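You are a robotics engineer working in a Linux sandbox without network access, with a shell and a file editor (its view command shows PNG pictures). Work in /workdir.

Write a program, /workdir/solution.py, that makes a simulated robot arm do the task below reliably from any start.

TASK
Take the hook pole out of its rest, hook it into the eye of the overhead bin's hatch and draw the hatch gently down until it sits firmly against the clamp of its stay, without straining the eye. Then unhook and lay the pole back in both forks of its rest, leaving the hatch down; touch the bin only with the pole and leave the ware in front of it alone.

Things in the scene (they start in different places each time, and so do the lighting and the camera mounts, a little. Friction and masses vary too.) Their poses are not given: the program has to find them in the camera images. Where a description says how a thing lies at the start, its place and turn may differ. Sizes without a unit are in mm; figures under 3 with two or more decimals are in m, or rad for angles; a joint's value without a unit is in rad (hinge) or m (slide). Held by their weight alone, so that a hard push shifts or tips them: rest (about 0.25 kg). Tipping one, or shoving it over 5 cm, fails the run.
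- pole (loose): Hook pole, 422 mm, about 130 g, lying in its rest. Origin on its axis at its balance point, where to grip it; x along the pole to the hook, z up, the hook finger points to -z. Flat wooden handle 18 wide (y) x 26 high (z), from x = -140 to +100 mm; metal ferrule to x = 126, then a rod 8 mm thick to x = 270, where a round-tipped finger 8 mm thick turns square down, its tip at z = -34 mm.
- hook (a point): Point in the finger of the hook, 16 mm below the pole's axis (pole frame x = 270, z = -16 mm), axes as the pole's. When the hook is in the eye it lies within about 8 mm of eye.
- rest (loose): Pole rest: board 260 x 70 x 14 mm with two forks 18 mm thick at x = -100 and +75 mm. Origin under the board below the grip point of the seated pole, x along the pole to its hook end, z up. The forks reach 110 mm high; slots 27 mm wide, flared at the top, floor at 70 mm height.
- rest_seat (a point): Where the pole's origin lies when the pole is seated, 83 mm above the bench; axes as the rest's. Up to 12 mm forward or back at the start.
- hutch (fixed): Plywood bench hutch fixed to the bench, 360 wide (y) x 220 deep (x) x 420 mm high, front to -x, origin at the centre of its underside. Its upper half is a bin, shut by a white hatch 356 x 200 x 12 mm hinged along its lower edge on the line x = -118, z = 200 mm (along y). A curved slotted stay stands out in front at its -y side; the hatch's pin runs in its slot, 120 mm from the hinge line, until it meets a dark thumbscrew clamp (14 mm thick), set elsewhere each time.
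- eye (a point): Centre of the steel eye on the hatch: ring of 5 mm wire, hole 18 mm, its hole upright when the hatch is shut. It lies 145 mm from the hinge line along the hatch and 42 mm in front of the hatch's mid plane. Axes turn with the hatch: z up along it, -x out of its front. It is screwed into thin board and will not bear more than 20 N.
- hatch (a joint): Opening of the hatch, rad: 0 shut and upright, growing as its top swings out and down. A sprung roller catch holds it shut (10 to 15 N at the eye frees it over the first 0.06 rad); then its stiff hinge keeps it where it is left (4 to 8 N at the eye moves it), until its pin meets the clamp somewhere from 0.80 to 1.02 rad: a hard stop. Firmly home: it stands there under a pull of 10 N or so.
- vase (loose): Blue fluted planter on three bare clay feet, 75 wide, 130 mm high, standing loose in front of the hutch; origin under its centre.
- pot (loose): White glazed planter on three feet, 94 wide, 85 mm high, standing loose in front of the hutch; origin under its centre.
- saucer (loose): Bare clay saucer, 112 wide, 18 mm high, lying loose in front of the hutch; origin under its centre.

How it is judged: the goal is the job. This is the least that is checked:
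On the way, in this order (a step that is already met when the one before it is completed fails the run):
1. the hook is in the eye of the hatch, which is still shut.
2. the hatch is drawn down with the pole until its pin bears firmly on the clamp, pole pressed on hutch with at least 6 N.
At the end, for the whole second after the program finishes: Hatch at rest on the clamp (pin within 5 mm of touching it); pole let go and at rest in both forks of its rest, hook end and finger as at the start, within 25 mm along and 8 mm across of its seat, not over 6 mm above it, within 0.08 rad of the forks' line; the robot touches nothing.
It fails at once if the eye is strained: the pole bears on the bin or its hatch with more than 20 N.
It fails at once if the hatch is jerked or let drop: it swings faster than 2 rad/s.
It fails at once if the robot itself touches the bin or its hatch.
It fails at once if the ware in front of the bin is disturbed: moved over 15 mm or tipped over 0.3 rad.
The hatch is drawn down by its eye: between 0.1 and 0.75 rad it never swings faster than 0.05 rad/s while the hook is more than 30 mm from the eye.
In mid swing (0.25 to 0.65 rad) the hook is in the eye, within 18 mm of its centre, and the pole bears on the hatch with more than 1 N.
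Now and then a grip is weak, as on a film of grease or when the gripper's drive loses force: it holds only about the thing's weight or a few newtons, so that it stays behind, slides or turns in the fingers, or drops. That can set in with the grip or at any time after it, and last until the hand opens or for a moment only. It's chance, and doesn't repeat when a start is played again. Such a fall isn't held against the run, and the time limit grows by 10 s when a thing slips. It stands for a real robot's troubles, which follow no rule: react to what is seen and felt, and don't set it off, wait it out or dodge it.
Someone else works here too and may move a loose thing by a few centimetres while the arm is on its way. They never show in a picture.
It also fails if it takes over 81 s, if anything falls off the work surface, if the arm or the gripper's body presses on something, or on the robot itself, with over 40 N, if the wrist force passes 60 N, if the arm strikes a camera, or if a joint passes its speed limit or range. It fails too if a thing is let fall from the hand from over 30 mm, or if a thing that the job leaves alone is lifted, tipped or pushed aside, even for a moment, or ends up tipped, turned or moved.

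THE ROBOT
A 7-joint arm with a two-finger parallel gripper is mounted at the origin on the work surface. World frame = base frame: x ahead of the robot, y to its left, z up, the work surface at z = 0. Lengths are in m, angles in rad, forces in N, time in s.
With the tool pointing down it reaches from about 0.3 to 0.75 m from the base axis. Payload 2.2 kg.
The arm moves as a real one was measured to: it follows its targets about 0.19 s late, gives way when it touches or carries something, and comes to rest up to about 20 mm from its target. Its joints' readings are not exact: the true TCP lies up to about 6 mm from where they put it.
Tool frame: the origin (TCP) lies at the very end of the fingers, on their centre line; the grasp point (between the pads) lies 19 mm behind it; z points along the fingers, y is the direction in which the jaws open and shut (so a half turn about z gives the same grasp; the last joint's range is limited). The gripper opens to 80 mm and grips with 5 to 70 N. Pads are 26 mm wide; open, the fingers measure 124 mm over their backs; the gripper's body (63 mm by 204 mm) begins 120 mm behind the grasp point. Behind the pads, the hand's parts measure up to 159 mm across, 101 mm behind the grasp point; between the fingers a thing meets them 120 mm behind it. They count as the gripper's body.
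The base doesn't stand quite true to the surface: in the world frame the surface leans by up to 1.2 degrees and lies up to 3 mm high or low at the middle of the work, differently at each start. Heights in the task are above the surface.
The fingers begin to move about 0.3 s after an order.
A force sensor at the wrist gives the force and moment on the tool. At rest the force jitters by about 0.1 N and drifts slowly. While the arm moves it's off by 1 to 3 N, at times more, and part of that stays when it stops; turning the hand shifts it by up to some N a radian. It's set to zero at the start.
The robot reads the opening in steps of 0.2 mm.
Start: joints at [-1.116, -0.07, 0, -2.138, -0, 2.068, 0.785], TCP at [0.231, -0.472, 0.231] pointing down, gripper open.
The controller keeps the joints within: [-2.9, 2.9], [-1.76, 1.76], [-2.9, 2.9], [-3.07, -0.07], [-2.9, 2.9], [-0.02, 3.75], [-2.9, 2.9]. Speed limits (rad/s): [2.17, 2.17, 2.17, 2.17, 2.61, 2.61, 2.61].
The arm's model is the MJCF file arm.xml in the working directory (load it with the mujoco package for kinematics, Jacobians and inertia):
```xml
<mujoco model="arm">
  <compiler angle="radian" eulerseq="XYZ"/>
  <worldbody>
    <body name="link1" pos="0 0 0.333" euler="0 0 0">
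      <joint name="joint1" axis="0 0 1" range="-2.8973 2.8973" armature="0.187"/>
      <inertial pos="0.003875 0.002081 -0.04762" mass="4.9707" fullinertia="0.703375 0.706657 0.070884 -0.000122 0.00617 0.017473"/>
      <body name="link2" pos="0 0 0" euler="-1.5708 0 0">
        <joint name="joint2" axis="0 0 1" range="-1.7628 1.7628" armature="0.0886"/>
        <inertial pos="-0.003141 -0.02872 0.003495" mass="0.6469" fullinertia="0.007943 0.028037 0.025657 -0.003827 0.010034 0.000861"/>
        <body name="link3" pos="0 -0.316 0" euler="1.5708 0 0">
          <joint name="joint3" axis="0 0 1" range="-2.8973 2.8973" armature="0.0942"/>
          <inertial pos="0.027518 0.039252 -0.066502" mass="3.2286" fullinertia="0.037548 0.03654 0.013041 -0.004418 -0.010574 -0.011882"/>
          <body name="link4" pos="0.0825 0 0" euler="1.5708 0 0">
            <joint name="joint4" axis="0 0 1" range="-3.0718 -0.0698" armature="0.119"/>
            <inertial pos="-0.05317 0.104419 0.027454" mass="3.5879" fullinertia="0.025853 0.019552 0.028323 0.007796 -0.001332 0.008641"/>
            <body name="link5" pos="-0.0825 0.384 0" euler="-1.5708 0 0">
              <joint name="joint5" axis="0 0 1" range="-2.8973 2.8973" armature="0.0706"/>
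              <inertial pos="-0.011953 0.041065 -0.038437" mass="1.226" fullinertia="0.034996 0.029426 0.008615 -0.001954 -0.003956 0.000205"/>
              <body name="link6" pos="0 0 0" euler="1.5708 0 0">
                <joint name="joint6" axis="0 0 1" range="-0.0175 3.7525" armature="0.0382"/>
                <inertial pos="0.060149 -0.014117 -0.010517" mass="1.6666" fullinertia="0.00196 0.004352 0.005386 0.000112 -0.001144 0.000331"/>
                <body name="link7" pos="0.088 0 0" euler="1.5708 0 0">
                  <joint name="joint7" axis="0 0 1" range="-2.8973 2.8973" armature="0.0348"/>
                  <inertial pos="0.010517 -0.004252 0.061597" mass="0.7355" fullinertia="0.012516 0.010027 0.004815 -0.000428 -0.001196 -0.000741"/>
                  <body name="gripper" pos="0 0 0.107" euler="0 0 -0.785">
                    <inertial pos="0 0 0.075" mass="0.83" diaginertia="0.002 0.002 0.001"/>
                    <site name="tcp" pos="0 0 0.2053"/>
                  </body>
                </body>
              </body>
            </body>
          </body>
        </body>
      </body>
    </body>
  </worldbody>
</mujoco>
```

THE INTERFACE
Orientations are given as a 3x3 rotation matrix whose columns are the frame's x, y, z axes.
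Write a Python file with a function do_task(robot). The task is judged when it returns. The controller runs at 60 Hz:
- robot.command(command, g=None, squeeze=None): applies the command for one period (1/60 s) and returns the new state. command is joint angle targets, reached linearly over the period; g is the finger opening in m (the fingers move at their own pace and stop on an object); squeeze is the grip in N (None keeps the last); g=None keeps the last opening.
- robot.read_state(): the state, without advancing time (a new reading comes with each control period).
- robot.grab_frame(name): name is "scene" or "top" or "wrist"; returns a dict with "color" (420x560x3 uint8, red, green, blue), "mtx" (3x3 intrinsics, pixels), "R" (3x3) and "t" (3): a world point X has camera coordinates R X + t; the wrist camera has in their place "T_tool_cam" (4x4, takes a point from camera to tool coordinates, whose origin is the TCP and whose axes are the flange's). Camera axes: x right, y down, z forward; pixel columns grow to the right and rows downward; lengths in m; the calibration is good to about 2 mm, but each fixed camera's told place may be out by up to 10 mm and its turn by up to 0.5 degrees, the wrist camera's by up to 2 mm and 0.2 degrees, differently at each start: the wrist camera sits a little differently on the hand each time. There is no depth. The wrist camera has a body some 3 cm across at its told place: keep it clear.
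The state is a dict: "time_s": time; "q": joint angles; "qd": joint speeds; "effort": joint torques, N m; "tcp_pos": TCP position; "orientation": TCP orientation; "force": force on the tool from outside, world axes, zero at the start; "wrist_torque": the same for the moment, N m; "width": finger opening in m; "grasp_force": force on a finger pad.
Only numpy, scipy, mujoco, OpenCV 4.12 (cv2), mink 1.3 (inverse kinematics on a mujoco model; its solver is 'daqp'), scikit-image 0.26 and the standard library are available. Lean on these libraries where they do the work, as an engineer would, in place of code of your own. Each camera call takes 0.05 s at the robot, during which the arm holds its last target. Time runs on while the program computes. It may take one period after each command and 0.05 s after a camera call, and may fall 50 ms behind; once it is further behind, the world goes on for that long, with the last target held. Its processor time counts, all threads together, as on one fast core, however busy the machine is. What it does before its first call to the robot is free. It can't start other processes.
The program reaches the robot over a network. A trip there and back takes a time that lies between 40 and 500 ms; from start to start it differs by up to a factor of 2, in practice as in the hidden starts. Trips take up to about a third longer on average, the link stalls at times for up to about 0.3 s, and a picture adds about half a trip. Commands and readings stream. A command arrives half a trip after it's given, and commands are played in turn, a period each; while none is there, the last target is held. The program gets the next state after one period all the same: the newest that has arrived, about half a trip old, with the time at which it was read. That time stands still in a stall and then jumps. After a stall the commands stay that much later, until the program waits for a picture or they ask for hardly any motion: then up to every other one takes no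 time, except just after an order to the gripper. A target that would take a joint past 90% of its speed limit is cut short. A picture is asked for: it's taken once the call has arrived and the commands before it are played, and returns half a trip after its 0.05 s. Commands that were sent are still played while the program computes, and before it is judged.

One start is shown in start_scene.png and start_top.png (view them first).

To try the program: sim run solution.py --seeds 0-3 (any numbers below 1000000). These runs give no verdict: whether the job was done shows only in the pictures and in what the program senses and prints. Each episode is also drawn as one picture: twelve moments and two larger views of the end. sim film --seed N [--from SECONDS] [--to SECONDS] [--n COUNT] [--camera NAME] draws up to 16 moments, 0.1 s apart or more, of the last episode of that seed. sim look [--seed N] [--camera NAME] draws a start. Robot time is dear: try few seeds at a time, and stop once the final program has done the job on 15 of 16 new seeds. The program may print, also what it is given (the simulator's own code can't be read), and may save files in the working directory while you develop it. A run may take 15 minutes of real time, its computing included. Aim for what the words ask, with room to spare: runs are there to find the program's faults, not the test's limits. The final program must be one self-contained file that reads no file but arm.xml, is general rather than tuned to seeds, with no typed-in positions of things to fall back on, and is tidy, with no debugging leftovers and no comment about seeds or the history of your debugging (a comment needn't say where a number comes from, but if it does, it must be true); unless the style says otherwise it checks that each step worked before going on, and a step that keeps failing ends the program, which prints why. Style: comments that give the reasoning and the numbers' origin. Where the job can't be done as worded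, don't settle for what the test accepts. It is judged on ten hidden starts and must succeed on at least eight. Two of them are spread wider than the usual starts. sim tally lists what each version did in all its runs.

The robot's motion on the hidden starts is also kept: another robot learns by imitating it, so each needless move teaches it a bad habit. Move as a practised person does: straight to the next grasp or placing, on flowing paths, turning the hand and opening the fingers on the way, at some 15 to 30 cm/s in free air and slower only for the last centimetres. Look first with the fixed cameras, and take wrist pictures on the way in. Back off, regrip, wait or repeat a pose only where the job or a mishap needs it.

View /workdir/start_scene.png

View /workdir/start_top.png

```bash
cd /workdir; ls -la; sim --help; sim run --help; sim look --help; sim film --help; nproc; python -V
```

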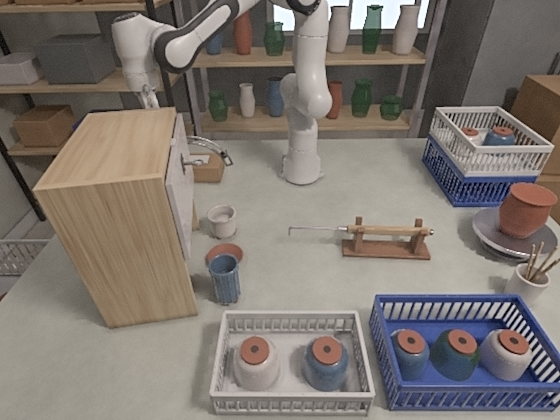

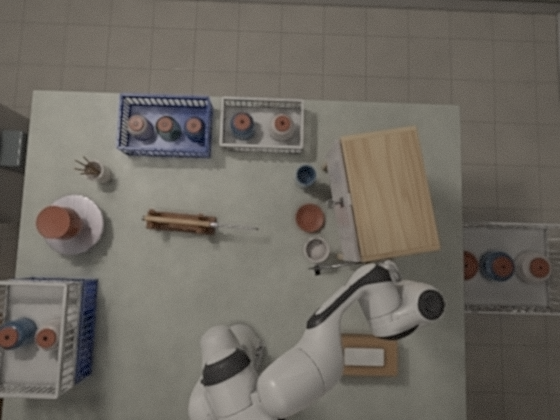

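```text
total 672
drwxr-xr-x  3 agent agent   4096 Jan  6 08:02 .
drwxr-xr-x 23 root  root    4096 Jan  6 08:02 ..
-rw-r--r--  1 agent agent   2540 Jan  1  1970 arm.xml
drwxr-xr-x  2 agent agent   4096 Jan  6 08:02 pics
-rw-r--r--  1 agent agent 354674 Jan  1  1970 start_scene.png
-rw-r--r--  1 agent agent 312944 Jan  1  1970 start_top.png
usage: sim [-h] {run,look,film,tally} ...

positional arguments:
  {run,look,film,tally}

options:
  -h, --help            show this help message and exit
usage: sim run [-h] [--seeds SEEDS] [--film] program

positional arguments:
  program

options:
  -h, --help     show this help message and exit
  --seeds SEEDS
  --film
usage: sim look [-h] [--seed SEED] [--camera CAMERA]

options:
  -h, --help       show this help message and exit
  --seed SEED
  --camera CAMERA
usage: sim film [-h] [--seed SEED] [--from START] [--to STOP] [--n N]
                [--camera CAMERA]

options:
  -h, --help       show this help message and exit
  --seed SEED
  --from START
  --to STOP
  --n N
  --camera CAMERA
4
Python 3.13.15
```

```bash
cd /workdir; for s in 0 1 2 3; do sim look --seed $s; done; sim look --seed 0 --camera wrist; ls -la pics; sim tally; python -c "import matplotlib; print(matplotlib.__version__)"; pip list 2>/dev/null
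```

```text
picture: /workdir/pics/look_1.png
picture: /workdir/pics/look_2.png
picture: /workdir/pics/look_3.png
picture: /workdir/pics/look_4.png
picture: /workdir/pics/look_5.png
total 1720
drwxr-xr-x 2 agent agent   4096 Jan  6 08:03 .
drwxr-xr-x 3 agent agent   4096 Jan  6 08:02 ..
-rw-r--r-- 1 agent agent 356470 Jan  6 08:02 look_1.png
-rw-r--r-- 1 agent agent 368515 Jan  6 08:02 look_2.png
-rw-r--r-- 1 agent agent 359146 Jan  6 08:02 look_3.png
-rw-r--r-- 1 agent agent 357227 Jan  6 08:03 look_4.png
-rw-r--r-- 1 agent agent 302585 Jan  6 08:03 look_5.png
no runs yet
Traceback (most recent call last):
  File "<string>", line 1, in <module>
    import matplotlib; print(matplotlib.__version__)
    ^^^^^^^^^^^^^^^^^
ModuleNotFoundError: No module named 'matplotlib'
```

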